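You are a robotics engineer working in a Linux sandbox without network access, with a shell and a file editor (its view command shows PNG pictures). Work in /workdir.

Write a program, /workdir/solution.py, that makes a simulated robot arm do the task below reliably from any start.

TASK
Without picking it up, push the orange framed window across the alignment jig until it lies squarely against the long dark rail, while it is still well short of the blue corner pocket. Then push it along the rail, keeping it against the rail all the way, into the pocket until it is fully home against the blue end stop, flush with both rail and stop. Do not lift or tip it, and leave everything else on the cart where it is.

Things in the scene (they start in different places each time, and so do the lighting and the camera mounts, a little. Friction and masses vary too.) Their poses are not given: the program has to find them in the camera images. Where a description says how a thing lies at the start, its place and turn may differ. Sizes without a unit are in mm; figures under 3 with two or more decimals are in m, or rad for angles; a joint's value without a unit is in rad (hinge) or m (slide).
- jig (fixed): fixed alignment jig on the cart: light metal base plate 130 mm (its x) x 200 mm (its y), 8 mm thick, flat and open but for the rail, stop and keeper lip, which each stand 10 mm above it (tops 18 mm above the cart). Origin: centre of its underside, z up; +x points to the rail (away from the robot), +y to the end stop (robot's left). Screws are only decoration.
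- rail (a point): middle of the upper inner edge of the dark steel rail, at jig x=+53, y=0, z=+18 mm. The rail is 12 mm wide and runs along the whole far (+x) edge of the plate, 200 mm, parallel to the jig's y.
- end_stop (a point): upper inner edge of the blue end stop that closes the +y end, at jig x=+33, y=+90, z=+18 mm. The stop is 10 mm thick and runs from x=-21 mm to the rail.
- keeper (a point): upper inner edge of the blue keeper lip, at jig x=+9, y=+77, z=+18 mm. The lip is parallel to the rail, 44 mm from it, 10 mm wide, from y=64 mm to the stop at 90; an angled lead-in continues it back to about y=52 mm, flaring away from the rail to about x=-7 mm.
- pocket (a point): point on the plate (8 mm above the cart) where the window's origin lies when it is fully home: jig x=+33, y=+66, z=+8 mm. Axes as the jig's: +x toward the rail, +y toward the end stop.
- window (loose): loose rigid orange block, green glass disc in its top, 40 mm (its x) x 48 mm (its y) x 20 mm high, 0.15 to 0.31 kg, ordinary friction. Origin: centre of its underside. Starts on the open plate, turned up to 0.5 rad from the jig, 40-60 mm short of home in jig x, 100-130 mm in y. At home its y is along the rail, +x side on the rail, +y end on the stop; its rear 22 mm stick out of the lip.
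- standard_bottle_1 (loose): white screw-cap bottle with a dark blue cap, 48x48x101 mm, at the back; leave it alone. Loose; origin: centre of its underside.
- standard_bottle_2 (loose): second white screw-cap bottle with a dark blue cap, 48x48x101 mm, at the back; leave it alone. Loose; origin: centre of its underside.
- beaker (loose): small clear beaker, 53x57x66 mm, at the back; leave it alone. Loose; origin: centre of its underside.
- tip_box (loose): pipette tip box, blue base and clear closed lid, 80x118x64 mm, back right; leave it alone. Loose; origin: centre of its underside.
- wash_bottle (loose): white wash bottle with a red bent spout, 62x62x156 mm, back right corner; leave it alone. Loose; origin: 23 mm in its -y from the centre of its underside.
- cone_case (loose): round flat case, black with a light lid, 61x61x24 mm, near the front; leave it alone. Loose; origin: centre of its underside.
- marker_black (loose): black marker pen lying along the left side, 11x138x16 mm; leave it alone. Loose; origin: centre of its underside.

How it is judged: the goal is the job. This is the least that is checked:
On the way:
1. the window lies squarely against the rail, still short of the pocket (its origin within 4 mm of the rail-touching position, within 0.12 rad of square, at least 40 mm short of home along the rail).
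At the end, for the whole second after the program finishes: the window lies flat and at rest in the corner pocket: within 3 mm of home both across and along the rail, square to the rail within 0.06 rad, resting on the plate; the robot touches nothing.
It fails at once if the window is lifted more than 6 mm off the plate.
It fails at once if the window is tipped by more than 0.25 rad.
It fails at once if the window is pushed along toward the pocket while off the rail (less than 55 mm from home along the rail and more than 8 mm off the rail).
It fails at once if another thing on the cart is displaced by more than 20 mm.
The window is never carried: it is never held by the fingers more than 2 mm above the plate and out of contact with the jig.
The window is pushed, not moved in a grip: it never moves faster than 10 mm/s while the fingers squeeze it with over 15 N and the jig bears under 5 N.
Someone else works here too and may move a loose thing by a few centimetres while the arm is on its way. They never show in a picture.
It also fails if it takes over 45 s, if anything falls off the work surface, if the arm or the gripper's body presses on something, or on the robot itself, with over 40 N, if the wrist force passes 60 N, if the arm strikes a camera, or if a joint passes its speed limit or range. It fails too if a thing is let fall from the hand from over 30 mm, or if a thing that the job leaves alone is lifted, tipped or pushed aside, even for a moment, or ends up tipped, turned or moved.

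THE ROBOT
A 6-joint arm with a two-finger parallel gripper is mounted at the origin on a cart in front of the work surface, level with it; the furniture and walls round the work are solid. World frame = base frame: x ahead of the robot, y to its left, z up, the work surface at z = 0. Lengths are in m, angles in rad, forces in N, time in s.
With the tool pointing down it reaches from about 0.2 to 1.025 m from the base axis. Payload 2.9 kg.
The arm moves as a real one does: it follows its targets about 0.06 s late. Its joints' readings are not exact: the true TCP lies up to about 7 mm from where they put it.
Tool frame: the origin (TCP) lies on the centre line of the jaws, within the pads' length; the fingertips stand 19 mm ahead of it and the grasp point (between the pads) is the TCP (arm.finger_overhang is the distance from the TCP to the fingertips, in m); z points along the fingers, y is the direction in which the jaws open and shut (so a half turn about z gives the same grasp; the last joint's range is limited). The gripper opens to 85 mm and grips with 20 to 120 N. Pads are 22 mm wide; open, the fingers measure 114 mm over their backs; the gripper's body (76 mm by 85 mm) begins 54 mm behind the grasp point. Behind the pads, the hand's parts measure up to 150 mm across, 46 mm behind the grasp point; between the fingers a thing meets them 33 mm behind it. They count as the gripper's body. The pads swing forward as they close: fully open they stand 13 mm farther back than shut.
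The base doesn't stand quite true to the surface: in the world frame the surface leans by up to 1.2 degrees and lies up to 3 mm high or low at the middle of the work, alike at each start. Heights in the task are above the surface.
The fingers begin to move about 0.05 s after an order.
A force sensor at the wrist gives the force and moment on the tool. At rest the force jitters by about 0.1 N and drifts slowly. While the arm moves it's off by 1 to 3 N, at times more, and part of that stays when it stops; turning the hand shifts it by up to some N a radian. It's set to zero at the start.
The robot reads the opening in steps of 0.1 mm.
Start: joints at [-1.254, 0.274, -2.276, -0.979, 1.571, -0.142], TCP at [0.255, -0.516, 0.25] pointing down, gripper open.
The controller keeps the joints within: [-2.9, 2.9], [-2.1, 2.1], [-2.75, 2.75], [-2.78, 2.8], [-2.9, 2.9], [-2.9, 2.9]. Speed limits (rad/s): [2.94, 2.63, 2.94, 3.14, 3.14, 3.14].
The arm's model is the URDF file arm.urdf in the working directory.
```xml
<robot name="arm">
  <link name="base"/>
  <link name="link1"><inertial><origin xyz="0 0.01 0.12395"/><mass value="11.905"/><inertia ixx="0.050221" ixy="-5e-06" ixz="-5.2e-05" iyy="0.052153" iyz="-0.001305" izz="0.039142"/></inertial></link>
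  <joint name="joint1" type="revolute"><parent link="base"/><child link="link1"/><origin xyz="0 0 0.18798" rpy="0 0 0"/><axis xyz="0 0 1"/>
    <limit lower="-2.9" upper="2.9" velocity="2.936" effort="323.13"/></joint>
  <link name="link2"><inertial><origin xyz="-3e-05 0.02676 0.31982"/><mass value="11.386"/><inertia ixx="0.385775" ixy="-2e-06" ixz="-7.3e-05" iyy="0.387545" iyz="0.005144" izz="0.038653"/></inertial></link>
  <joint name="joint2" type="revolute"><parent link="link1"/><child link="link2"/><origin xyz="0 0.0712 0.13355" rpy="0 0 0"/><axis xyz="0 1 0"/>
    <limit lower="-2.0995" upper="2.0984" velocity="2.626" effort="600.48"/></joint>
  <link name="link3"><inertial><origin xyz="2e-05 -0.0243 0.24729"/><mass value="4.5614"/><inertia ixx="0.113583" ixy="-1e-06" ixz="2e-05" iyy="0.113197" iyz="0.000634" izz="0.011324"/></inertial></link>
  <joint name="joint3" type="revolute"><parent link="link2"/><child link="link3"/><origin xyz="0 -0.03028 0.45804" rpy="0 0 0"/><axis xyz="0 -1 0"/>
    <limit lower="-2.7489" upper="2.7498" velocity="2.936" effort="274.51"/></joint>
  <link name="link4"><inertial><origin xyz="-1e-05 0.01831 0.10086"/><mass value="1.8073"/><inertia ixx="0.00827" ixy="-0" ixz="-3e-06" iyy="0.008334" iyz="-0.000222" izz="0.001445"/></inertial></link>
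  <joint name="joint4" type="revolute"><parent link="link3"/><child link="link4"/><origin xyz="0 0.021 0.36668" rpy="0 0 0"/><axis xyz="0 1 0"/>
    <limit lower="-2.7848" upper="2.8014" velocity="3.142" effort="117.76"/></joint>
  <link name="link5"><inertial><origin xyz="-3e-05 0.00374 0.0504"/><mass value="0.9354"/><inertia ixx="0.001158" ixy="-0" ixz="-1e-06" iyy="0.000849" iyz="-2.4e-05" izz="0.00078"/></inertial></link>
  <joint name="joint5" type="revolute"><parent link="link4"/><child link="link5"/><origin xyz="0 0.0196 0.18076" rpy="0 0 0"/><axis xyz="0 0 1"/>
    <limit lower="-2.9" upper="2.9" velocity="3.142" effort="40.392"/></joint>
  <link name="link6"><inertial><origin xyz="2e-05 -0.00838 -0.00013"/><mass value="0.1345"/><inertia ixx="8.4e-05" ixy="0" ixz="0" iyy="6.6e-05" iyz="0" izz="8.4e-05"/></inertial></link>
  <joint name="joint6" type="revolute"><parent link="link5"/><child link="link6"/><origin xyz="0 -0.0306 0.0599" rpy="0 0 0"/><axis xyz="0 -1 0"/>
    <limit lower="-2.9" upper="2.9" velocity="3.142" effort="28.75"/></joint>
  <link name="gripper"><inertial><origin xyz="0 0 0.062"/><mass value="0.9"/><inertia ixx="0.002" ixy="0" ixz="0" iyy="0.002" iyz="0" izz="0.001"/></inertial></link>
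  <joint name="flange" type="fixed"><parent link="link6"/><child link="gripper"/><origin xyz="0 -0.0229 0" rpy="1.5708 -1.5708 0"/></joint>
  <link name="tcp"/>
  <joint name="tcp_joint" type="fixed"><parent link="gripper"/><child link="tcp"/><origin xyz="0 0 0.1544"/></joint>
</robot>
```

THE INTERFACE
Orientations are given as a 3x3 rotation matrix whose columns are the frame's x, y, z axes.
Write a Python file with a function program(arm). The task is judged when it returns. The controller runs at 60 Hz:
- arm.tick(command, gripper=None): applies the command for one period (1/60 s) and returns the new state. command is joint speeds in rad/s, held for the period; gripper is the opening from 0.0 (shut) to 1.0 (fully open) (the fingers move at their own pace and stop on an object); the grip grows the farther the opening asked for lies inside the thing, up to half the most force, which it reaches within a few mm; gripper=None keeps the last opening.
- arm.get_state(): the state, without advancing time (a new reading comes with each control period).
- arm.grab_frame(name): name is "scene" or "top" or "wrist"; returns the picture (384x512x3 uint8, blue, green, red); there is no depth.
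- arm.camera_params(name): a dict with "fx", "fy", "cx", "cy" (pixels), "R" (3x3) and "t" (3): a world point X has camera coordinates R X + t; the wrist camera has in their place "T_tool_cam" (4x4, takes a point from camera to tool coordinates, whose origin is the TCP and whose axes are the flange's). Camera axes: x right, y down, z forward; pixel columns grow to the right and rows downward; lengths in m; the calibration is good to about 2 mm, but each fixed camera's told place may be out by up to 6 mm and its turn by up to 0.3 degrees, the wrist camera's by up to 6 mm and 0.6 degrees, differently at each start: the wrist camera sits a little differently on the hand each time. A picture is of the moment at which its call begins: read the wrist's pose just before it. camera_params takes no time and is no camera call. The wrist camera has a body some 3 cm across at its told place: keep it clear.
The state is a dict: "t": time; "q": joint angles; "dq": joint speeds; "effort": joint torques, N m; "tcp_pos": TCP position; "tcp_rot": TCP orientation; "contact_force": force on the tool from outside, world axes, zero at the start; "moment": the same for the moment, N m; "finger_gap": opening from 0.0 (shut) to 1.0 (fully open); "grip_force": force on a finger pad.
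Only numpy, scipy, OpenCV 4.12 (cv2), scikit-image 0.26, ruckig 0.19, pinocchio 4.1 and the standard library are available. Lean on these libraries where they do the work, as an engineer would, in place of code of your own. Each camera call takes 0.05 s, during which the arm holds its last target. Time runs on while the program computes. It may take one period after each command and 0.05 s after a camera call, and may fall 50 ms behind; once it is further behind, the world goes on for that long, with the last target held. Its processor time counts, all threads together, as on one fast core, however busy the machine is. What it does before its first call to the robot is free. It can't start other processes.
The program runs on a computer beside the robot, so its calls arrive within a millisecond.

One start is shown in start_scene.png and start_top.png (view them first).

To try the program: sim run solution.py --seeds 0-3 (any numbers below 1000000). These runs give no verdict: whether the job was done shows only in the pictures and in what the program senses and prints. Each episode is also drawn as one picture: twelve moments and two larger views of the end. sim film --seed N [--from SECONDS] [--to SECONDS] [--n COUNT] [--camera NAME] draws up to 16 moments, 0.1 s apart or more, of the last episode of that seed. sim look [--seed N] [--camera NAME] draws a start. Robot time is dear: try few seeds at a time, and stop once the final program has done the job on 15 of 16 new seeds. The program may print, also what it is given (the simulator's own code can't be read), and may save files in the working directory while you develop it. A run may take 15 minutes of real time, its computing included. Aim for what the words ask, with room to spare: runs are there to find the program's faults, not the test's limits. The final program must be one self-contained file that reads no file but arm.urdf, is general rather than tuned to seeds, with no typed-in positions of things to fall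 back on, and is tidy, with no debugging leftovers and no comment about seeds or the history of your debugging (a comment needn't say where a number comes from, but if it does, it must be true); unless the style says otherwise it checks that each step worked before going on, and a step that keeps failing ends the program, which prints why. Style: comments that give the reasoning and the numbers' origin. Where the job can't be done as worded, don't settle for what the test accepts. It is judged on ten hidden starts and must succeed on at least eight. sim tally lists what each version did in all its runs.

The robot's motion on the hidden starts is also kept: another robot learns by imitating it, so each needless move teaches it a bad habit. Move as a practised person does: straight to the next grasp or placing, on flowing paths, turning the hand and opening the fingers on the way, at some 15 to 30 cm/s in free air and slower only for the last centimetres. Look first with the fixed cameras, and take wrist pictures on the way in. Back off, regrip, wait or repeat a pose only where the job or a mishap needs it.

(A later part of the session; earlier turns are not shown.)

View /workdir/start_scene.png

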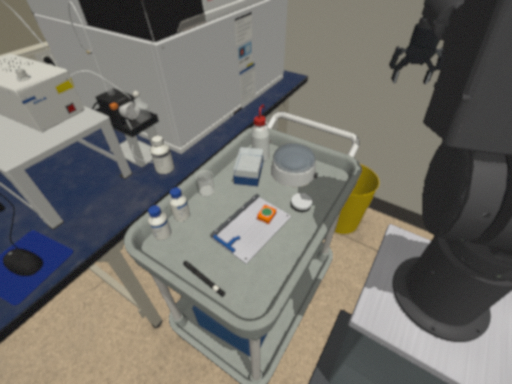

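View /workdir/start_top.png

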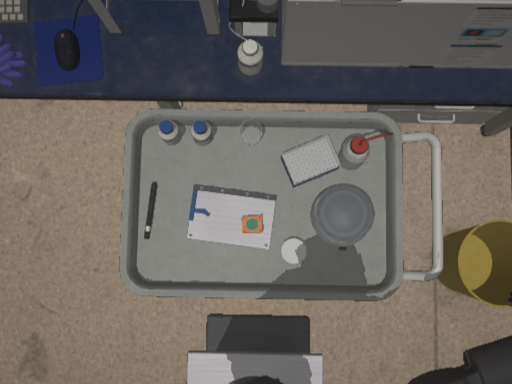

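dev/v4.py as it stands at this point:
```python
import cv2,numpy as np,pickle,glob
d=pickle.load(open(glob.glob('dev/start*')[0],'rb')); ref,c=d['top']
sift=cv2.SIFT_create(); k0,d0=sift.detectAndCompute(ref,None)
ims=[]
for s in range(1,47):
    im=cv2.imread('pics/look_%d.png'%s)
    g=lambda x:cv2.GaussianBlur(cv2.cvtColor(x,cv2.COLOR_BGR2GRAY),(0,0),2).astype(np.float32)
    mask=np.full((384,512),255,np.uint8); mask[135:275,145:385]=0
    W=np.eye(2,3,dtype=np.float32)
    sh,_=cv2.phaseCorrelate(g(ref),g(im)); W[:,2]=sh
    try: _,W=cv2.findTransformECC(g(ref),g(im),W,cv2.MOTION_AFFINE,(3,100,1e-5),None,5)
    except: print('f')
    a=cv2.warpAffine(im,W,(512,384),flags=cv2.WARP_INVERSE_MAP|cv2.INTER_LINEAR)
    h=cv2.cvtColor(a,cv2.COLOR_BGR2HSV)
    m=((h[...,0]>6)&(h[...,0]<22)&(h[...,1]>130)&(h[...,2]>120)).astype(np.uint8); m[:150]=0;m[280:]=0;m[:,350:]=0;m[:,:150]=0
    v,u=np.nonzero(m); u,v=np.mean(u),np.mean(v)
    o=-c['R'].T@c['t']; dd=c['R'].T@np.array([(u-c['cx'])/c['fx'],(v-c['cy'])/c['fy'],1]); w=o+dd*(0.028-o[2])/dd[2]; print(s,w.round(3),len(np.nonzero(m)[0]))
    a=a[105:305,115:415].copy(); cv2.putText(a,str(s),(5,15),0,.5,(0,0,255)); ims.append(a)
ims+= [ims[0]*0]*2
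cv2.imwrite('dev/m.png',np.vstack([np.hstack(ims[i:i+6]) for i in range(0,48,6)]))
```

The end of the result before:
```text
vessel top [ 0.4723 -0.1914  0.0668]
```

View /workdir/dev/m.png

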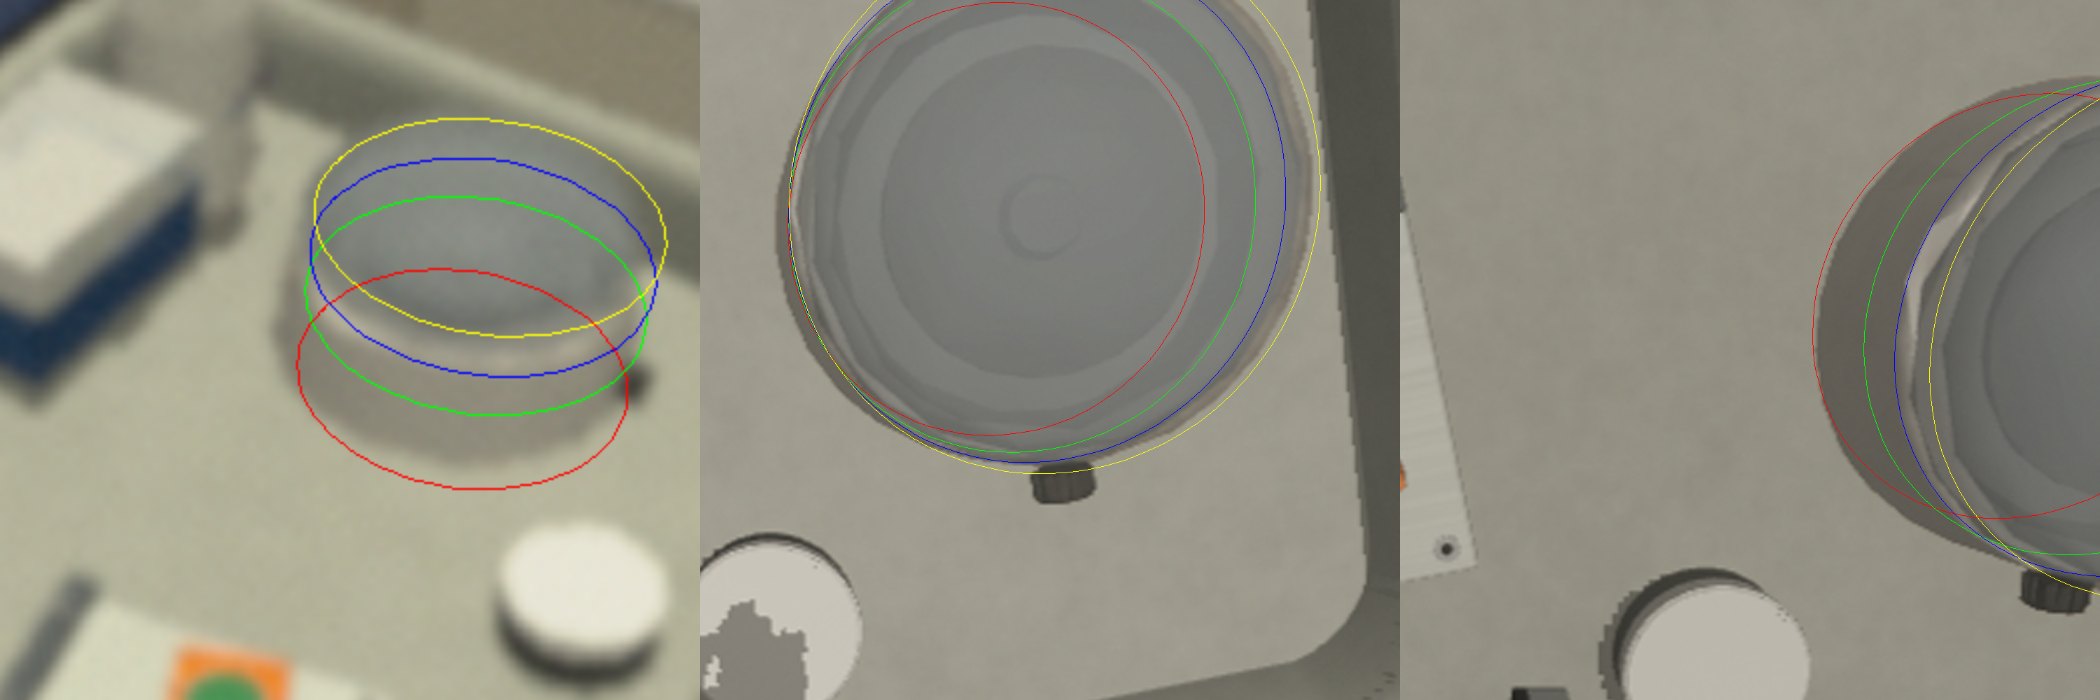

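```bash
cd /workdir; cat > dev/a_vision.py <<'E'
"""Push the framed window against the jig's rail, then along the rail into the pocket.

The fingers are held a little apart and push with their front edges. Two points of
contact fix the window's heading, so it can be steered without being gripped:
  1. come down behind its long side and steer it square onto the rail;
  2. swing a quarter turn round its rear corner;
  3. push its rear end along the rail until the end stop is felt.
The top camera finds the jig and the window. Wrist pictures taken on the move refine
both and check each push; the wrist force sensor ends each push.

Lengths are in m and angles in rad. Sizes are the task's unless said otherwise.
"""
import cv2
import numpy as np
import pinocchio as pin
from scipy.interpolate import make_interp_spline

MM = 1e-3
cv2.setNumThreads(1)  # all threads' processor time counts, so more of them gain nothing

# ---- The jig and the window, in the jig's frame ---------------------------------
PLATE_Z = 8 * MM
RAIL_Z = 18 * MM
RAIL_X = 53 * MM
HOME = np.array([33, 66]) * MM
WINDOW_HALF = np.array([20, 24]) * MM
WINDOW_HEIGHT = 20 * MM
WINDOW_Z = PLATE_Z + WINDOW_HEIGHT
# Boxes as (lowest corner, highest corner). LEAD_IN only bounds the angled piece.
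RAIL = np.array([[53, -100, 8], [65, 100, 18]]) * MM
STOP = np.array([[-21, 90, 8], [53, 100, 18]]) * MM
LIP = np.array([[-1, 64, 8], [9, 90, 18]]) * MM
LEAD_IN = np.array([[-11, 44, 8], [9, 66, 18]]) * MM
WINDOW = np.array([[*-WINDOW_HALF, PLATE_Z], [*WINDOW_HALF, WINDOW_Z]])  # about its own centre
# Measured in wrist pictures. The rail's screw heads serve as landmarks because, unlike
# the rail's own edges, they cannot be confused with the edge of a shadow.
SCREWS = np.array([[59, y, 18.5] for y in (-80, -30, 30, 80)]) * MM
DISC_RADIUS = 14.5 * MM
DISC_Z = WINDOW_Z + 0.5 * MM

# ---- The hand -------------------------------------------------------------------
FULL_GAP = 85 * MM
PAD_HALF_WIDTH = 11 * MM
PAD_SWING = 13 * MM     # open pads stand this much farther back than shut ones
PAD_RUBBER = 1.2 * MM   # black facing on the grey pad, measured in wrist pictures
PUSH_GAP = 14 * MM      # the pads then span 29 mm, which fits the window's 40 mm end


class StepFailed(Exception):
    """A step could not be done; the message says why."""


# =================================================================================
# Geometry
# =================================================================================
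def heading(angle):
    return np.array([np.cos(angle), np.sin(angle)])


def planar_pose(x, y, yaw):
    return pin.SE3(pin.rpy.rpyToMatrix(0.0, 0.0, yaw), np.array([x, y, 0.0])).homogeneous


def yaw_of(pose):
    return np.arctan2(pose[1, 0], pose[0, 0])


def transform(pose, points):
    return points @ pose[:3, :3].T + pose[:3, 3]


def ring(radius, count):
    return radius * heading(np.linspace(0, 2 * np.pi, count, endpoint=False)).T


def outline(low, high, spacing):
    """Points round the rectangle with the given corners."""
    corners = np.array([low, [high[0], low[1]], high, [low[0], high[1]], low])
    return np.vstack([along(a, b, spacing, 0) for a, b in zip(corners, corners[1:])])


def along(a, b, spacing, margin):
    """Evenly spaced points from a to b that keep a margin from both ends."""
    length = np.linalg.norm(b - a)
    count = max(1, round((length - 2 * margin) / spacing))
    distances = margin + (np.arange(count) + 0.5) / count * (length - 2 * margin)
    return a + np.outer(distances / length, b - a)


def silhouette(box, eye):
    """Points on a box's outline as seen from eye, and a direction out of the box at each."""
    points, outward = [], []
    for i, j in ((0, 1), (0, 2), (1, 2)):
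        for side_i, side_j in np.ndindex(2, 2):
            sign_i, sign_j = 2 * side_i - 1, 2 * side_j - 1
            # An edge is on the outline if just one of its two faces looks at the eye.
            if (sign_i * (eye[i] - box[side_i, i]) > 0) == (sign_j * (eye[j] - box[side_j, j]) > 0):
                continue
            ends, out = box.copy(), np.zeros(3)
            ends[:, i], ends[:, j] = box[side_i, i], box[side_j, j]
            out[[i, j]] = sign_i, sign_j
            edge = along(*ends, 2.5 * MM, 2 * MM)
            points.append(edge)
            outward.append(np.tile(out, (len(edge), 1)))
    return np.vstack(points), np.vstack(outward)


def blocked(points, eye, box, reach=1.0):
    """Which rays from eye through the points meet the box within reach x their length."""
    rays = points - eye + 1e-12
    near, far = (box[0] - 0.7 * MM - eye) / rays, (box[1] + 0.7 * MM - eye) / rays
    enter, leave = np.minimum(near, far).max(1), np.maximum(near, far).min(1)
    return (enter < leave) & (enter < reach)


def fingertip_z(overhang, gap):
    """How far the fingertips stand ahead of the TCP; the pads swing on an arc."""
    return overhang - PAD_SWING * (gap / FULL_GAP) ** 2


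def pad_edges(overhang, gap):
    """Points on the pads' black faces' edges (tool frame), and the way to the lighter side."""
    tip, front = fingertip_z(overhang, gap), PAD_HALF_WIDTH
    points, outward = [], []
    for side in (-1, 1):
        face, seam = side * gap / 2, side * (gap / 2 + PAD_RUBBER)
        for a, b, out, spacing in (
                ((front, seam, tip - 2 * MM), (front, seam, tip - 34 * MM), (0, side, 0), 2 * MM),
                ((front - 3 * MM, face, tip), (3 * MM - front, face, tip), (0, 0, 1), 2 * MM),
                ((front, face + side * 0.3 * MM, tip), (front, seam, tip), (1, 0, 1), 0.2 * MM)):
            edge = along(np.array(a), np.array(b), spacing, 0)
            points.append(edge)
            outward.append(np.tile(out, (len(edge), 1)))
    return np.vstack(points), np.vstack(outward).astype(float)


# =================================================================================
# Pictures
# =================================================================================
class Picture:
    """A camera frame as colour maps. Ratios of colours are used as shadows leave them alone."""

    def __init__(self, image, params):
        self.K = np.array([[params["fx"], 0, params["cx"]], [0, params["fy"], params["cy"]], [0, 0, 1]])
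        blue, green, red = cv2.split(image.astype(np.float32))
        total = blue + green + red + 15  # the 15 calms the noise in black pixels
        self.orange = (red - blue) / total
        self.blue = -self.orange
        self.green = (green - np.maximum(red, blue)) / total
        self.brightness = np.log(total)

    def project(self, camera_points):
        pixels = camera_points @ self.K.T
        return pixels[..., :2] / pixels[..., 2:]

    def plan_view(self, channel, to_camera, height, centre, half_size, cell):
        """Resample a channel onto a square of the plane z = height, indexed [x, y]."""
        n = round(half_size / cell)
        x0, y0 = np.asarray(centre) - n * cell
        to_plane = np.array([[0, cell, x0], [cell, 0, y0], [0, 0, height], [0, 0, 1]])
        return cv2.warpPerspective(channel, self.K @ to_camera[:3] @ to_plane, (2 * n + 1, 2 * n + 1),
                                   flags=cv2.INTER_LINEAR | cv2.WARP_INVERSE_MAP)


def sample(channel, pixels):
    return cv2.remap(channel, pixels.astype(np.float32), None, cv2.INTER_LINEAR,
                     borderMode=cv2.BORDER_REPLICATE)


def ramp(values, low, high):
    return np.clip((values - low) / (high - low), 0, 1)


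def best_match(layers, cell, reach, yaws):
    """Search shifts and turns of a point pattern about the middle of some plan views.

    layers holds (view, points, weight); a pose scores the weighted sum of the views'
    means over their points. Returns (score, shift, yaw) of the best pose.
    """
    n = round(reach / cell)
    best = (-np.inf, None, None)
    for yaw in yaws:
        turn = planar_pose(0, 0, yaw)[:2, :2]
        score = np.zeros((2 * n + 1, 2 * n + 1), np.float32)
        for view, points, weight in layers:
            cells = np.rint(points @ turn.T / cell).astype(int) + len(view) // 2 - n
            shifted = np.lib.stride_tricks.sliding_window_view(view, score.shape)
            score += weight * shifted[cells[:, 0], cells[:, 1]].mean(0)
        peak = np.unravel_index(score.argmax(), score.shape)
        if score[peak] > best[0]:
            best = (score[peak], (np.array(peak) - n) * cell, yaw)
    return best


def find_window(picture, to_camera, centre, reach, cell):
    """Coarse (x, y, yaw) of the window within reach of centre, or None if it is not seen."""
    def views(middle, half_size):
        place = (to_camera, WINDOW_Z, middle, half_size, cell)
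        return (ramp(picture.plan_view(picture.green, *place), 0.01, 0.05),
                ramp(picture.plan_view(picture.orange, *place), 0.08, 0.18))

    # A green disc in an orange ring gives the place whatever the turn ...
    green, orange = views(centre, reach + 20 * MM)
    score, shift, _ = best_match([(green, ring(11 * MM, 12), 0.5), (orange, ring(18 * MM, 16), 0.5)],
                                 cell, reach, [0.0])
    if score < 0.6:  # neither colour alone can score over 0.5
        return None
    # ... and then the frame's outline gives the turn.
    centre = centre + shift
    green, orange = views(centre, 45 * MM)
    inner, outer = WINDOW_HALF - 1.5 * MM, WINDOW_HALF + 2.5 * MM
    _, shift, yaw = best_match([(green, ring(DISC_RADIUS - 1.5 * MM, 24), 1),
                                (orange, outline(-inner, inner, 3 * MM), 1),
                                (orange, outline(-outer, outer, 3 * MM), -0.5)],
                               cell, 4 * MM, np.arange(-1.3, 1.31, 0.04))
    return np.array([*(centre + shift), yaw])


def blue_layers(picture, place):
    """The stop and the lip as layers for best_match: blue inside, not blue round the stop."""
    blue = ramp(picture.plan_view(picture.blue, *place), 0.06, 0.2)
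    inside = [outline(box[0, :2] + 2.5 * MM, box[1, :2] - 2.5 * MM, 6 * MM) for box in (STOP, LIP)]
    around = outline(STOP[0, :2] - 4 * MM, STOP[1, :2] + 4 * MM, 6 * MM)
    return [(blue, np.vstack(inside), 1), (blue, around, -1)]


def survey(arm):
    """Poses of the jig (4x4, world) and the window (x, y, yaw on the jig) from the top camera."""
    params = arm.camera_params("top")
    picture = Picture(arm.grab_frame("top"), params)
    to_camera = pin.SE3(params["R"], params["t"]).homogeneous
    eye, axis = -params["R"].T @ params["t"], params["R"][2]
    view_centre = (eye - axis * eye[2] / axis[2])[:2]
    cell = 2 * MM  # about one pixel
    window = find_window(picture, to_camera, view_centre, 0.35, cell)
    if window is None:
        return None

    # The window lies on the plate, so the jig's origin is within 100 mm of it.
    place = (to_camera, RAIL_Z, window[:2], 0.24, cell)
    layers = blue_layers(picture, place)
    light = picture.plan_view(picture.brightness, *place)
    # A closing wider than the rail's 12 mm brings out dark strips and ignores broad shadows.
    strip = ramp(cv2.morphologyEx(light, cv2.MORPH_BLACKHAT, np.ones((9, 9))), 0, 0.4)
    layers.append((strip, outline(RAIL[0, :2] + 2.5 * MM, RAIL[1, :2] - 2.5 * MM, 16 * MM), 0.7))
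    score, shift, yaw = best_match(layers, cell, 0.1, np.arange(-0.6, 0.61, 0.03))
    if score < 0.8:
        return None
    jig = planar_pose(*(window[:2] + shift), yaw)
    on_jig = np.linalg.inv(jig) @ planar_pose(*window)
    return jig, np.array([*on_jig[:2, 3], yaw_of(on_jig)])


class Tracker:
    """Iterated Kalman filter that fits the model's edges to wrist pictures.

    It estimates the jig's pose (6), the camera's mount (6) and the window's pose on the
    jig (3). The pads are in every picture and pin the mount down, so the fingertips are
    known relative to the jig despite the errors of the told mount and the joint readings.
    """
    JIG, MOUNT, LOOSE = slice(0, 6), slice(6, 12), slice(12, 15)

    def __init__(self, jig, window, mount, overhang):
        self.jig, self.window, self.mount, self.overhang = jig, window, np.array(mount), overhang
        # Spreads that cover the stated errors: top camera and arm together, the
        # surface's lean, the wrist camera's place and turn.
        self.cov = np.diag(np.r_[10 * MM, 10 * MM, 5 * MM, 0.015, 0.015, 0.03,
                                 [4 * MM] * 3, [0.006] * 3, np.ones(3)] ** 2)
        self.tool = None
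        self.locked = False  # whether the wrist camera has found the jig yet

    def calibrate(self, picture, gap):
        """Fit the mount to the pads. Wide-open fingers show the camera's distance best."""
        points, outward = pad_edges(self.overhang, gap)
        to_camera = np.linalg.inv(self.mount)
        steps = np.arange(-7, 7.1, 1.0) * MM
        shifts = np.stack(np.meshgrid(steps, steps, steps), -1).reshape(-1, 1, 3)
        points, outward = points[::2], outward[::2]
        normals = self._normals(picture, to_camera, points, outward)
        pixels = picture.project(transform(to_camera, points) - shifts)
        light = cv2.GaussianBlur(picture.brightness, (0, 0), 1.0)
        contrast = sample(light, pixels + 1.5 * normals) - sample(light, pixels - 1.5 * normals)
        best = np.clip(contrast, -0.5, 0.5).mean(1).argmax()
        self._nudge(np.r_[np.zeros(6), shifts[best, 0], np.zeros(6)])
        self._fit(picture, lambda reach: [self._pad_rows(picture, gap, reach)])

    def update(self, picture, tool, gap):
        """Take in a picture made at the given tool pose. True if the window was measured."""
        if self.tool is not None:
            # The joint readings' error changes as the arm moves (about 1 % of the way),
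            # which looks like a slow drift of the jig.
            step = np.linalg.inv(self.tool) @ tool
            way, turn = np.linalg.norm(step[:3, 3]), np.linalg.norm(pin.log3(step[:3, :3]))
            drift = np.repeat([0.01 * way + 1 * MM * turn, 0.01 * way + 0.005 * turn], 3)
            self.cov[self.JIG, self.JIG] += np.diag(drift ** 2)
        self.tool = tool
        if not self.locked and not self._lock_on(picture):
            return False

        # The window is looked for afresh on the whole plate: someone may have moved it.
        window = find_window(picture, self._jig_to_camera(), np.zeros(2), 0.1, 1.25 * MM)
        if window is None:
            return False
        self.window = window
        self.cov[self.LOOSE, :] = self.cov[:, self.LOOSE] = 0
        self.cov[self.LOOSE, self.LOOSE] = np.diag([5 * MM, 5 * MM, 0.1]) ** 2

        # The picture's lower part, from the fingertips down, is full of the hand.
        tip = np.array([PAD_HALF_WIDTH, 0, fingertip_z(self.overhang, gap)])
        floor = picture.project(transform(np.linalg.inv(self.mount), tip))[1] - 4
        self._fit(picture, lambda reach: [self._pad_rows(picture, gap, min(reach, 3)),
                                          self._screw_rows(picture, floor),
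                                          *self._edge_rows(picture, floor, reach)])
        return np.sqrt(self.cov[12, 12] + self.cov[13, 13]) < 2.5 * MM

    def _lock_on(self, picture):
        """Remove the top camera's error, too large for the edge fit, by a coarse search."""
        place = (self._jig_to_camera(), RAIL_Z, np.zeros(2), 0.16, 1 * MM)
        heads = self._screw_match(picture.plan_view(picture.brightness, *place), 1 * MM)
        heads = cv2.dilate(np.pad(ramp(heads, 0.3, 0.7), (321 - len(heads)) // 2), np.ones((3, 3)))
        score, shift, yaw = best_match([*blue_layers(picture, place), (heads, SCREWS[:, :2], 1.5)],
                                       1 * MM, 28 * MM, np.arange(-0.075, 0.08, 0.015))
        self.locked = score > 1.0  # three screws, or the blue parts and one screw
        if self.locked:
            self.jig = self.jig @ planar_pose(*shift, yaw)
        return self.locked

    def _jig_to_camera(self):
        return np.linalg.inv(self.tool @ self.mount) @ self.jig

    def _nudge(self, step):
        self.jig = self.jig @ pin.exp6(step[self.JIG]).homogeneous
        self.mount = self.mount @ pin.exp6(step[self.MOUNT]).homogeneous
        self.window = self.window + step[self.LOOSE]

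    def _fit(self, picture, measure):
        """Gauss-Newton on measure(search reach in pixels) -> [(Jacobian, residual, spread)]."""
        prior, total = np.linalg.inv(self.cov), np.zeros(15)
        for reach in (7, 4, 2):
            rows = measure(reach)
            jac, res = (np.concatenate([row[k] for row in rows]) for k in (0, 1))
            spread = np.concatenate([np.full(len(row[1]), row[2]) for row in rows])
            step = np.zeros(15)
            for _ in range(3):  # Cauchy weights mute edges that belong to something else
                weight = 1 / spread ** 2 / (1 + ((res - jac @ step) / (0.35 * reach)) ** 2)
                information = prior + jac.T @ (weight[:, None] * jac)
                step = np.linalg.solve(information, jac.T @ (weight * res) - prior @ total)
            self._nudge(step)
            total += step
        self.cov = np.linalg.inv(information)

    def _jacobian(self, picture, points, directions, frame):
        """How far each point's image moves along its direction per unit of each unknown.

        frame is "tool" (points in the tool's frame), "jig" or "window" (both in the jig's).
        """
        to_camera = np.linalg.inv(self.mount) if frame == "tool" else self._jig_to_camera()
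        seen = transform(to_camera, points)
        scaled = directions * picture.K.diagonal()[:2] / seen[:, 2:]
        gradient = np.c_[scaled, -(scaled * seen[:, :2]).sum(1) / seen[:, 2]]
        jac = np.zeros((len(points), 15))
        jac[:, self.MOUNT] = -np.c_[gradient, np.cross(seen, gradient)]
        gradient = gradient @ to_camera[:3, :3]
        if frame != "tool":
            jac[:, self.JIG] = np.c_[gradient, np.cross(points, gradient)]
        if frame == "window":
            lever = points - [*self.window[:2], 0]
            jac[:, self.LOOSE] = np.c_[gradient[:, :2], np.cross(lever, gradient)[:, 2]]
        return jac

    @staticmethod
    def _normals(picture, to_camera, points, outward, tangents=None):
        return None
E
echo
```

```bash
cd /workdir; python3 - <<'E'
s=open('dev/a_vision.py').read()
def sub(a,b,new):
    global s
    i=s.index(a); j=s.index(b,i) if b else len(s); s=s[:i]+new+s[j:]
sub('def silhouette','def blocked','''def edge(a, b, outward, spacing, margin=0.0):
    """Samples of a straight edge as rows of (point, tangent, direction out of the thing)."""
    a, b = np.asarray(a), np.asarray(b)
    points = along(a, b, spacing, margin)
    return np.stack(np.broadcast_arrays(points, (b - a) / np.linalg.norm(b - a), outward), 1)


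def silhouette(box, eye):
    """Edge samples of a box's outline as seen from eye."""
    edges = []
    for i, j in ((0, 1), (0, 2), (1, 2)):
        for side_i, side_j in np.ndindex(2, 2):
            sign_i, sign_j = 2 * side_i - 1, 2 * side_j - 1
            # An edge is on the outline if just one of its two faces looks at the eye.
            if (sign_i * (eye[i] - box[side_i, i]) > 0) != (sign_j * (eye[j] - box[side_j, j]) > 0):
                ends, outward = box.copy(), np.zeros(3)
                ends[:, i], ends[:, j] = box[side_i, i], box[side_j, j]
                outward[[i, j]] = sign_i, sign_j
                edges.append(edge(*ends, outward, 2.5 * MM, 2 * MM))
    return np.vstack(edges)


def disc_edge():
    """Edge samples of the rim of the window's green glass."""
    radial = np.c_[ring(1.0, 40), np.zeros(40)]
    return np.stack([DISC_RADIUS * radial + [0, 0, DISC_Z], np.cross([0, 0, 1], radial), radial], 1)


def moved(pose, edges):
    """Edge samples carried into another frame."""
    edges = edges @ pose[:3, :3].T
    edges[:, 0] += pose[:3, 3]
    return edges


''')
sub('def pad_edges','# ======','''def pad_edges(overhang, gap, eye):
    """Edge samples (tool frame) of the pads' black facings, which are darker than all around."""
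    tip, front = fingertip_z(overhang, gap), PAD_HALF_WIDTH
    edges = []
    for side in (-1, 1):
        face, seam = side * gap / 2, side * (gap / 2 + PAD_RUBBER)
        edges.append(edge((front, seam, tip), (front, seam, tip - 36 * MM), (0, side, 0), 2 * MM, 3 * MM))
        if side * (eye[1] - face) < -5 * MM:  # the gripping face is in sight
            edges.append(edge((front, face, tip), (-front, face, tip), (0, 0, 1), 2 * MM, 3 * MM))
            edges.append(edge((-front, face, tip), (-front, face, tip - 20 * MM), (-1, 0, 0), 2 * MM, 3 * MM))
    return np.vstack(edges)


''')
sub('    def plan_view','    def plan_view','''    def project_edges(self, edges):
        """Pixels and outward unit normals of edge samples given in the camera's frame."""
        pixels = self.project(edges[:, 0])
        tangents, outward = (self.project(edges[:, 0] + 0.1 * MM * edges[:, k]) - pixels for k in (1, 2))
        normals = tangents[:, ::-1] * [1, -1] / np.linalg.norm(tangents, axis=1, keepdims=True)
        return pixels, normals * np.sign((normals * outward).sum(1, keepdims=True))

''')
s=s.replace("self.brightness = np.log(total)","self.darkness = -np.log(total)")
s=s.replace("light = picture.plan_view(picture.brightness, *place)","dark = picture.plan_view(picture.darkness, *place)").replace("cv2.morphologyEx(light, cv2.MORPH_BLACKHAT","cv2.morphologyEx(dark, cv2.MORPH_TOPHAT").replace("A closing wider","A top-hat wider")
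sub('def find_window','def find_window','''def screw_match(view, cell):
    """Likeness to a screw head (light ring, dark socket) at each cell of a view of darkness."""
    n = round(5 * MM / cell)
    radius = np.hypot(*np.mgrid[-n:n + 1, -n:n + 1]) * cell
    head = ramp(radius, 3.5 * MM - cell / 2, 3.5 * MM + cell / 2)
    socket = 1 - ramp(radius, 1.5 * MM - cell / 2, 1.5 * MM + cell / 2)
    template = (head + 1.5 * socket).astype(np.float32)
    return np.pad(cv2.matchTemplate(view, template, cv2.TM_CCOEFF_NORMED), n)


def peak_offset(before, at, after):
    """Where the parabola through three evenly spaced values peaks, in steps from the middle."""
    return np.clip(0.5 * (after - before) / np.maximum(2 * at - before - after, 1e-9), -1, 1)


''')
sub('        points, outward = pad_edges(self.overhang, gap)','    def update','''        edges = moved(np.linalg.inv(self.mount), pad_edges(self.overhang, gap, self.mount[:3, 3]))[::2]
        _, normals = picture.project_edges(edges)
        # The mount's error is worth some 20 pixels, so search it coarsely first.
        steps = np.arange(-7, 7.1, 1.0) * MM
        shifts = np.stack(np.meshgrid(steps, steps, steps), -1).reshape(-1, 1, 3)
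        pixels = picture.project(edges[:, 0] - shifts)
        dark = cv2.GaussianBlur(picture.darkness, (0, 0), 1.0)
        contrast = sample(dark, pixels - 1.5 * normals) - sample(dark, pixels + 1.5 * normals)
        best = np.clip(contrast, -0.5, 0.5).mean(1).argmax()
        self._nudge(np.r_[np.zeros(6), shifts[best, 0], np.zeros(6)])
        self._fit(lambda reach: [self._pad_rows(picture, gap, reach)])

''')
sub("        self._fit(picture, lambda reach: [self._pad_rows(picture, gap, min","        return np.sqrt",'''        self._fit(lambda reach: [self._pad_rows(picture, gap, reach), self._screw_rows(picture, floor),
                                 *self._scene_rows(picture, floor, reach)])
''')
sub("        heads = self._screw_match","        score, shift",'''        heads = screw_match(picture.plan_view(picture.darkness, *place), 1 * MM)
        heads = cv2.dilate(ramp(heads, 0.3, 0.7), np.ones((3, 3)))
''')
s=s.replace("def _fit(self, picture, measure)","def _fit(self, measure)")
sub('    @staticmethod',None,'''    def _edge_rows(self, picture, channel, contrast, edges, frame, floor, reach):
        """Look along each sample's normal for the steepest fall of the channel."""
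        to_camera = np.linalg.inv(self.mount) if frame == "tool" else self._jig_to_camera()
        pixels, normals = picture.project_edges(moved(to_camera, edges))
        offsets = np.arange(-reach - 1, reach + 1.1, 0.5)
        profiles = sample(channel, pixels[:, None] + offsets[:, None] * normals[:, None])
        fall = profiles[:, :-4] - profiles[:, 4:]
        peak = fall.argmax(1)
        before, at, after = (fall[np.arange(len(fall)), np.clip(peak + k, 0, 4 * reach)] for k in (-1, 0, 1))
        residual = 0.5 * (peak + peak_offset(before, at, after)) - reach
        limit = np.minimum(channel.shape[::-1], [np.inf, floor]) - reach - 2
        good = ((at > contrast) & (peak > 0) & (peak < 4 * reach)
                & (pixels > reach + 2).all(1) & (pixels < limit).all(1))
        # Neighbouring samples share their errors, hence the generous spread of a pixel.
        return self._jacobian(picture, edges[good, 0], normals[good], frame), residual[good], 1.0

    def _pad_rows(self, picture, gap, reach):
        edges = pad_edges(self.overhang, gap, self.mount[:3, 3])
        return self._edge_rows(picture, picture.darkness, 0.2, edges, "tool", np.inf, reach)

    def _scene_rows(self, picture, floor, reach):
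        """Rows from the outlines of the window, its glass and the blue parts, where not hidden."""
        eye = np.linalg.inv(self._jig_to_camera())[:3, 3]
        to_jig = planar_pose(*self.window)
        to_window = np.linalg.inv(to_jig)
        frame = moved(to_jig, silhouette(WINDOW, transform(to_window, eye)))
        for box in (RAIL, STOP, LIP, LEAD_IN):
            frame = frame[~blocked(frame[:, 0], eye, box)]
        blue = []
        for box, other in ((STOP, LIP), (LIP, STOP)):
            edges = silhouette(box, eye)
            points = edges[:, 0]
            # Blue against blue shows no edge, whether it is in front or behind.
            hidden = (blocked(points, eye, other, np.inf) | blocked(points, eye, LEAD_IN, np.inf)
                      | blocked(points, eye, RAIL)
                      | blocked(transform(to_window, points), transform(to_window, eye), WINDOW, np.inf))
            blue.append(edges[~hidden])
        sets = ((picture.orange, 0.08, frame, "window"),
                (picture.green, 0.03, moved(to_jig, disc_edge()), "window"),
                (picture.blue, 0.08, np.vstack(blue), "jig"))
        return [self._edge_rows(picture, *one, floor, reach) for one in sets if len(one[2])]

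    def _screw_rows(self, picture, floor):
        to_camera, cell = self._jig_to_camera(), 0.5 * MM
        height, width = picture.darkness.shape
        points, residuals = [], []
        for screw in SCREWS:
            expected = picture.project(transform(to_camera, screw))
            if not (10 < expected[0] < width - 10 and 10 < expected[1] < min(floor, height) - 10):
                continue
            match = screw_match(picture.plan_view(picture.darkness, to_camera, screw[2], screw[:2],
                                                  11 * MM, cell), cell)
            i, j = np.unravel_index(match.argmax(), match.shape)
            if match[i, j] > 0.6:
                cells = np.array([i + peak_offset(*match[i - 1:i + 2, j]), j + peak_offset(*match[i, j - 1:j + 2])])
                found = screw + np.r_[(cells - len(match) // 2) * cell, 0]
                points += [screw, screw]
                residuals += list(picture.project(transform(to_camera, found)) - expected)
        directions = np.tile(np.eye(2), (len(points) // 2, 1))
        return self._jacobian(picture, np.reshape(points, (-1, 3)), directions, "jig"), np.array(residuals), 0.25
''')
open('dev/a_vision.py','w').write(s)
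E
cat > dev/t_top.py <<'E'
import pickle,glob,time
from a_vision import *
c=pickle.load(open(glob.glob('dev/start*')[0],'rb'))['top'][1]
class A:
    def camera_params(s,n): return c
    def grab_frame(s,n): return s.im
import a_vision
bm=a_vision.best_match; sc=[]
def spy(*a):
    r=bm(*a); sc.append(round(float(r[0]),2)); return r
a_vision.best_match=spy
ims=[]
for s in range(1,47):
    a=A(); a.im=cv2.imread('pics/look_%d.png'%s); t=time.process_time(); sc.clear(); r=survey(a); dt=time.process_time()-t
    if r is None: print(s,'FAIL',sc); continue
    jig,w=r; print(s,(jig[:2,3]*1e3).round(),round(yaw_of(jig),2),(w*[1e3,1e3,1]).round(2),sc,round(dt,3))
    p=Picture(a.im,c); T=pin.SE3(c['R'],c['t']).homogeneous@jig
    im=cv2.resize(a.im,None,fx=2,fy=2,interpolation=cv2.INTER_CUBIC)
    for box,P in((RAIL,np.eye(4)),(STOP,np.eye(4)),(LIP,np.eye(4)),(WINDOW,planar_pose(*w))):
        q=np.array([[box[i,0],box[j,1],box[1,2]] for i,j in((0,0),(0,1),(1,1),(1,0))]); cv2.polylines(im,[((p.project(transform(T@P,q))*2+.5)*16).astype(np.int32)],1,(255,0,255),1,cv2.LINE_AA,4)
    u,v=(p.project(T[:3,3])*2).astype(int); ims.append(im[v-95:v+95,u-125:u+125])
ims+=[ims[0]*0]*(49-len(ims))
cv2.imwrite('dev/m.png',np.vstack([np.hstack(ims[i:i+7]) for i in range(0,49,7)]))
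E
python3 dev/t_top.py
```

View /workdir/dev/m.png

```text
1 [467. 114.] 0.24 [-13.79 -56.34   0.18] [1.0, 1.97, 1.63] 0.051
2 [465.  98.] 0.09 [ -8.12 -45.45   0.05] [1.0, 1.9, 1.56] 0.084
3 [531.  90.] 0.06 [-22.96 -48.71  -0.16] [0.96, 1.71, 1.59] 0.062
4 [515.  56.] -0.21 [-15.42 -52.37  -0.13] [0.91, 1.93, 1.63] 0.066
5 [485. 106.] 0.18 [-17.54 -51.7    0.24] [0.95, 1.7, 1.59] 0.065
6 [497. 100.] -0.09 [-4.010e+00 -4.454e+01 -1.000e-02] [0.9, 1.55, 1.45] 0.064
7 [523.  76.] -0.15 [-20.03 -41.46   0.53] [0.94, 2.0, 1.64] 0.063
8 [467. 126.] 0.21 [-8.470e+00 -4.932e+01  1.000e-02] [0.95, 1.8, 1.61] 0.062
9 [485. 102.] 0.0 [-10.   -50.     0.22] [0.95, 1.64, 1.59] 0.056
10 [501. 102.] -0.18 [-14.3  -55.46   0.52] [0.99, 1.62, 1.47] 0.054
11 [479. 108.] -0.18 [-17.7  -47.94   0.4 ] [0.99, 1.91, 1.61] 0.046
12 [551. 132.] -0.24 [-15.79 -53.28  -0.18] [0.97, 1.71, 1.54] 0.037
13 [467.  88.] 0.0 [-12.   -50.     0.34] [0.95, 1.9, 1.5] 0.035
14 [467.  62.] 0.24 [-11.89 -48.57   0.42] [0.99, 1.9, 1.62] 0.042
15 [523.  82.] -0.27 [-1.312e+01 -5.758e+01  5.000e-02] [0.83, 1.78, 1.58] 0.055
16 [537.  54.] -0.09 [-10.72 -59.2    0.55] [0.95, 1.77, 1.59] 0.06
17 [565. 100.] -0.06 [-22.84 -53.47   0.28] [0.93, 1.9, 1.37] 0.057
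18 [473.  48.] -0.24 [ -5.56 -44.6    0.3 ] [1.0, 1.8, 1.61] 0.054
19 [519. 120.] -0.24 [-19.12 -39.68   0.22] [0.98, 1.68, 1.45] 0.057
20 [479. 104.] -0.15 [ -9.43 -58.06   0.37] [1.0, 1.94, 1.6] 0.058
21 [465. 104.] -0.27 [-11.27 -34.25  -0.19] [0.98, 1.73, 1.53] 0.065
22 [519.  44.] 0.09 [-17.18 -34.6    0.53] [0.93, 1.75, 1.57] 0.068
23 [473. 112.] -0.27 [-10.21 -38.1   -0.07] [1.0, 1.87, 1.58] 0.061
24 [557.  62.] 0.0 [-14.   -48.    -0.22] [0.84, 1.76, 1.6] 0.06
25 [557. 128.] 0.06 [-10.74 -45.44   0.56] [1.0, 1.85, 1.33] 0.052
26 [491. 116.] 0.12 [ -7.73 -47.42  -0.14] [0.93, 1.67, 1.54] 0.04
27 [521. 106.] 0.27 [-16.12 -43.27   0.43] [1.0, 1.89, 1.59] 0.037
28 [541. 146.] 0.21 [-20.91 -40.53  -0.15] [0.95, 1.82, 1.65] 0.034
29 [513.  38.] -0.27 [ -7.87 -54.06   0.37] [1.0, 1.75, 1.58] 0.04
30 [541. 106.] 0.03 [ -7.14 -37.8   -0.17] [0.99, 1.75, 1.53] 0.036
31 [483. 100.] -0.06 [-18.6  -57.22  -0.16] [0.9, 1.72, 1.59] 0.037
32 [539.  74.] -0.12 [ -9.83 -35.43   0.34] [0.95, 1.74, 1.6] 0.043
33 [479.  88.] -0.15 [-12.6  -50.45   0.25] [0.97, 1.82, 1.59] 0.059
34 [509.  34.] 0.12 [-16.94 -40.26   0.58] [0.9, 1.73, 1.32] 0.061
35 [457.  76.] 0.27 [-23.39 -62.01   0.59] [0.91, 1.73, 1.24] 0.06
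36 [499.  24.] -0.06 [ -9.1  -48.63   0.52] [0.93, 1.69, 1.53] 0.058
37 [455.  70.] -0.06 [-1.086e+01 -5.275e+01  4.000e-02] [0.95, 1.83, 1.6] 0.06
38 [453.  54.] 0.09 [ -7.56 -61.57   0.13] [0.92, 1.84, 1.61] 0.034
39 [457.  84.] 0.12 [-14.89 -56.63   0.58] [0.95, 1.71, 1.59] 0.033
40 [503.   4.] -0.27 [-14.06 -39.17   0.05] [0.88, 1.92, 1.58] 0.032
41 [459.  80.] 0.21 [ -8.88 -51.27   0.29] [0.96, 1.82, 1.49] 0.035
42 [471.  78.] 0.09 [-21.34 -36.23   0.53] [0.86, 1.73, 1.38] 0.035
43 [493.  16.] 0.24 [-1.525e+01 -5.392e+01 -2.000e-02] [1.0, 1.9, 1.63] 0.037
44 [449.  92.] 0.3 [-22.56 -39.08   0.04] [1.0, 1.88, 1.59] 0.06
45 [477.  42.] 0.21 [-14.62 -39.83   0.25] [1.0, 1.79, 1.55] 0.07
46 [559.  30.] 0.09 [ -7.38 -59.58   0.49] [0.93, 1.89, 1.62] 0.066
```

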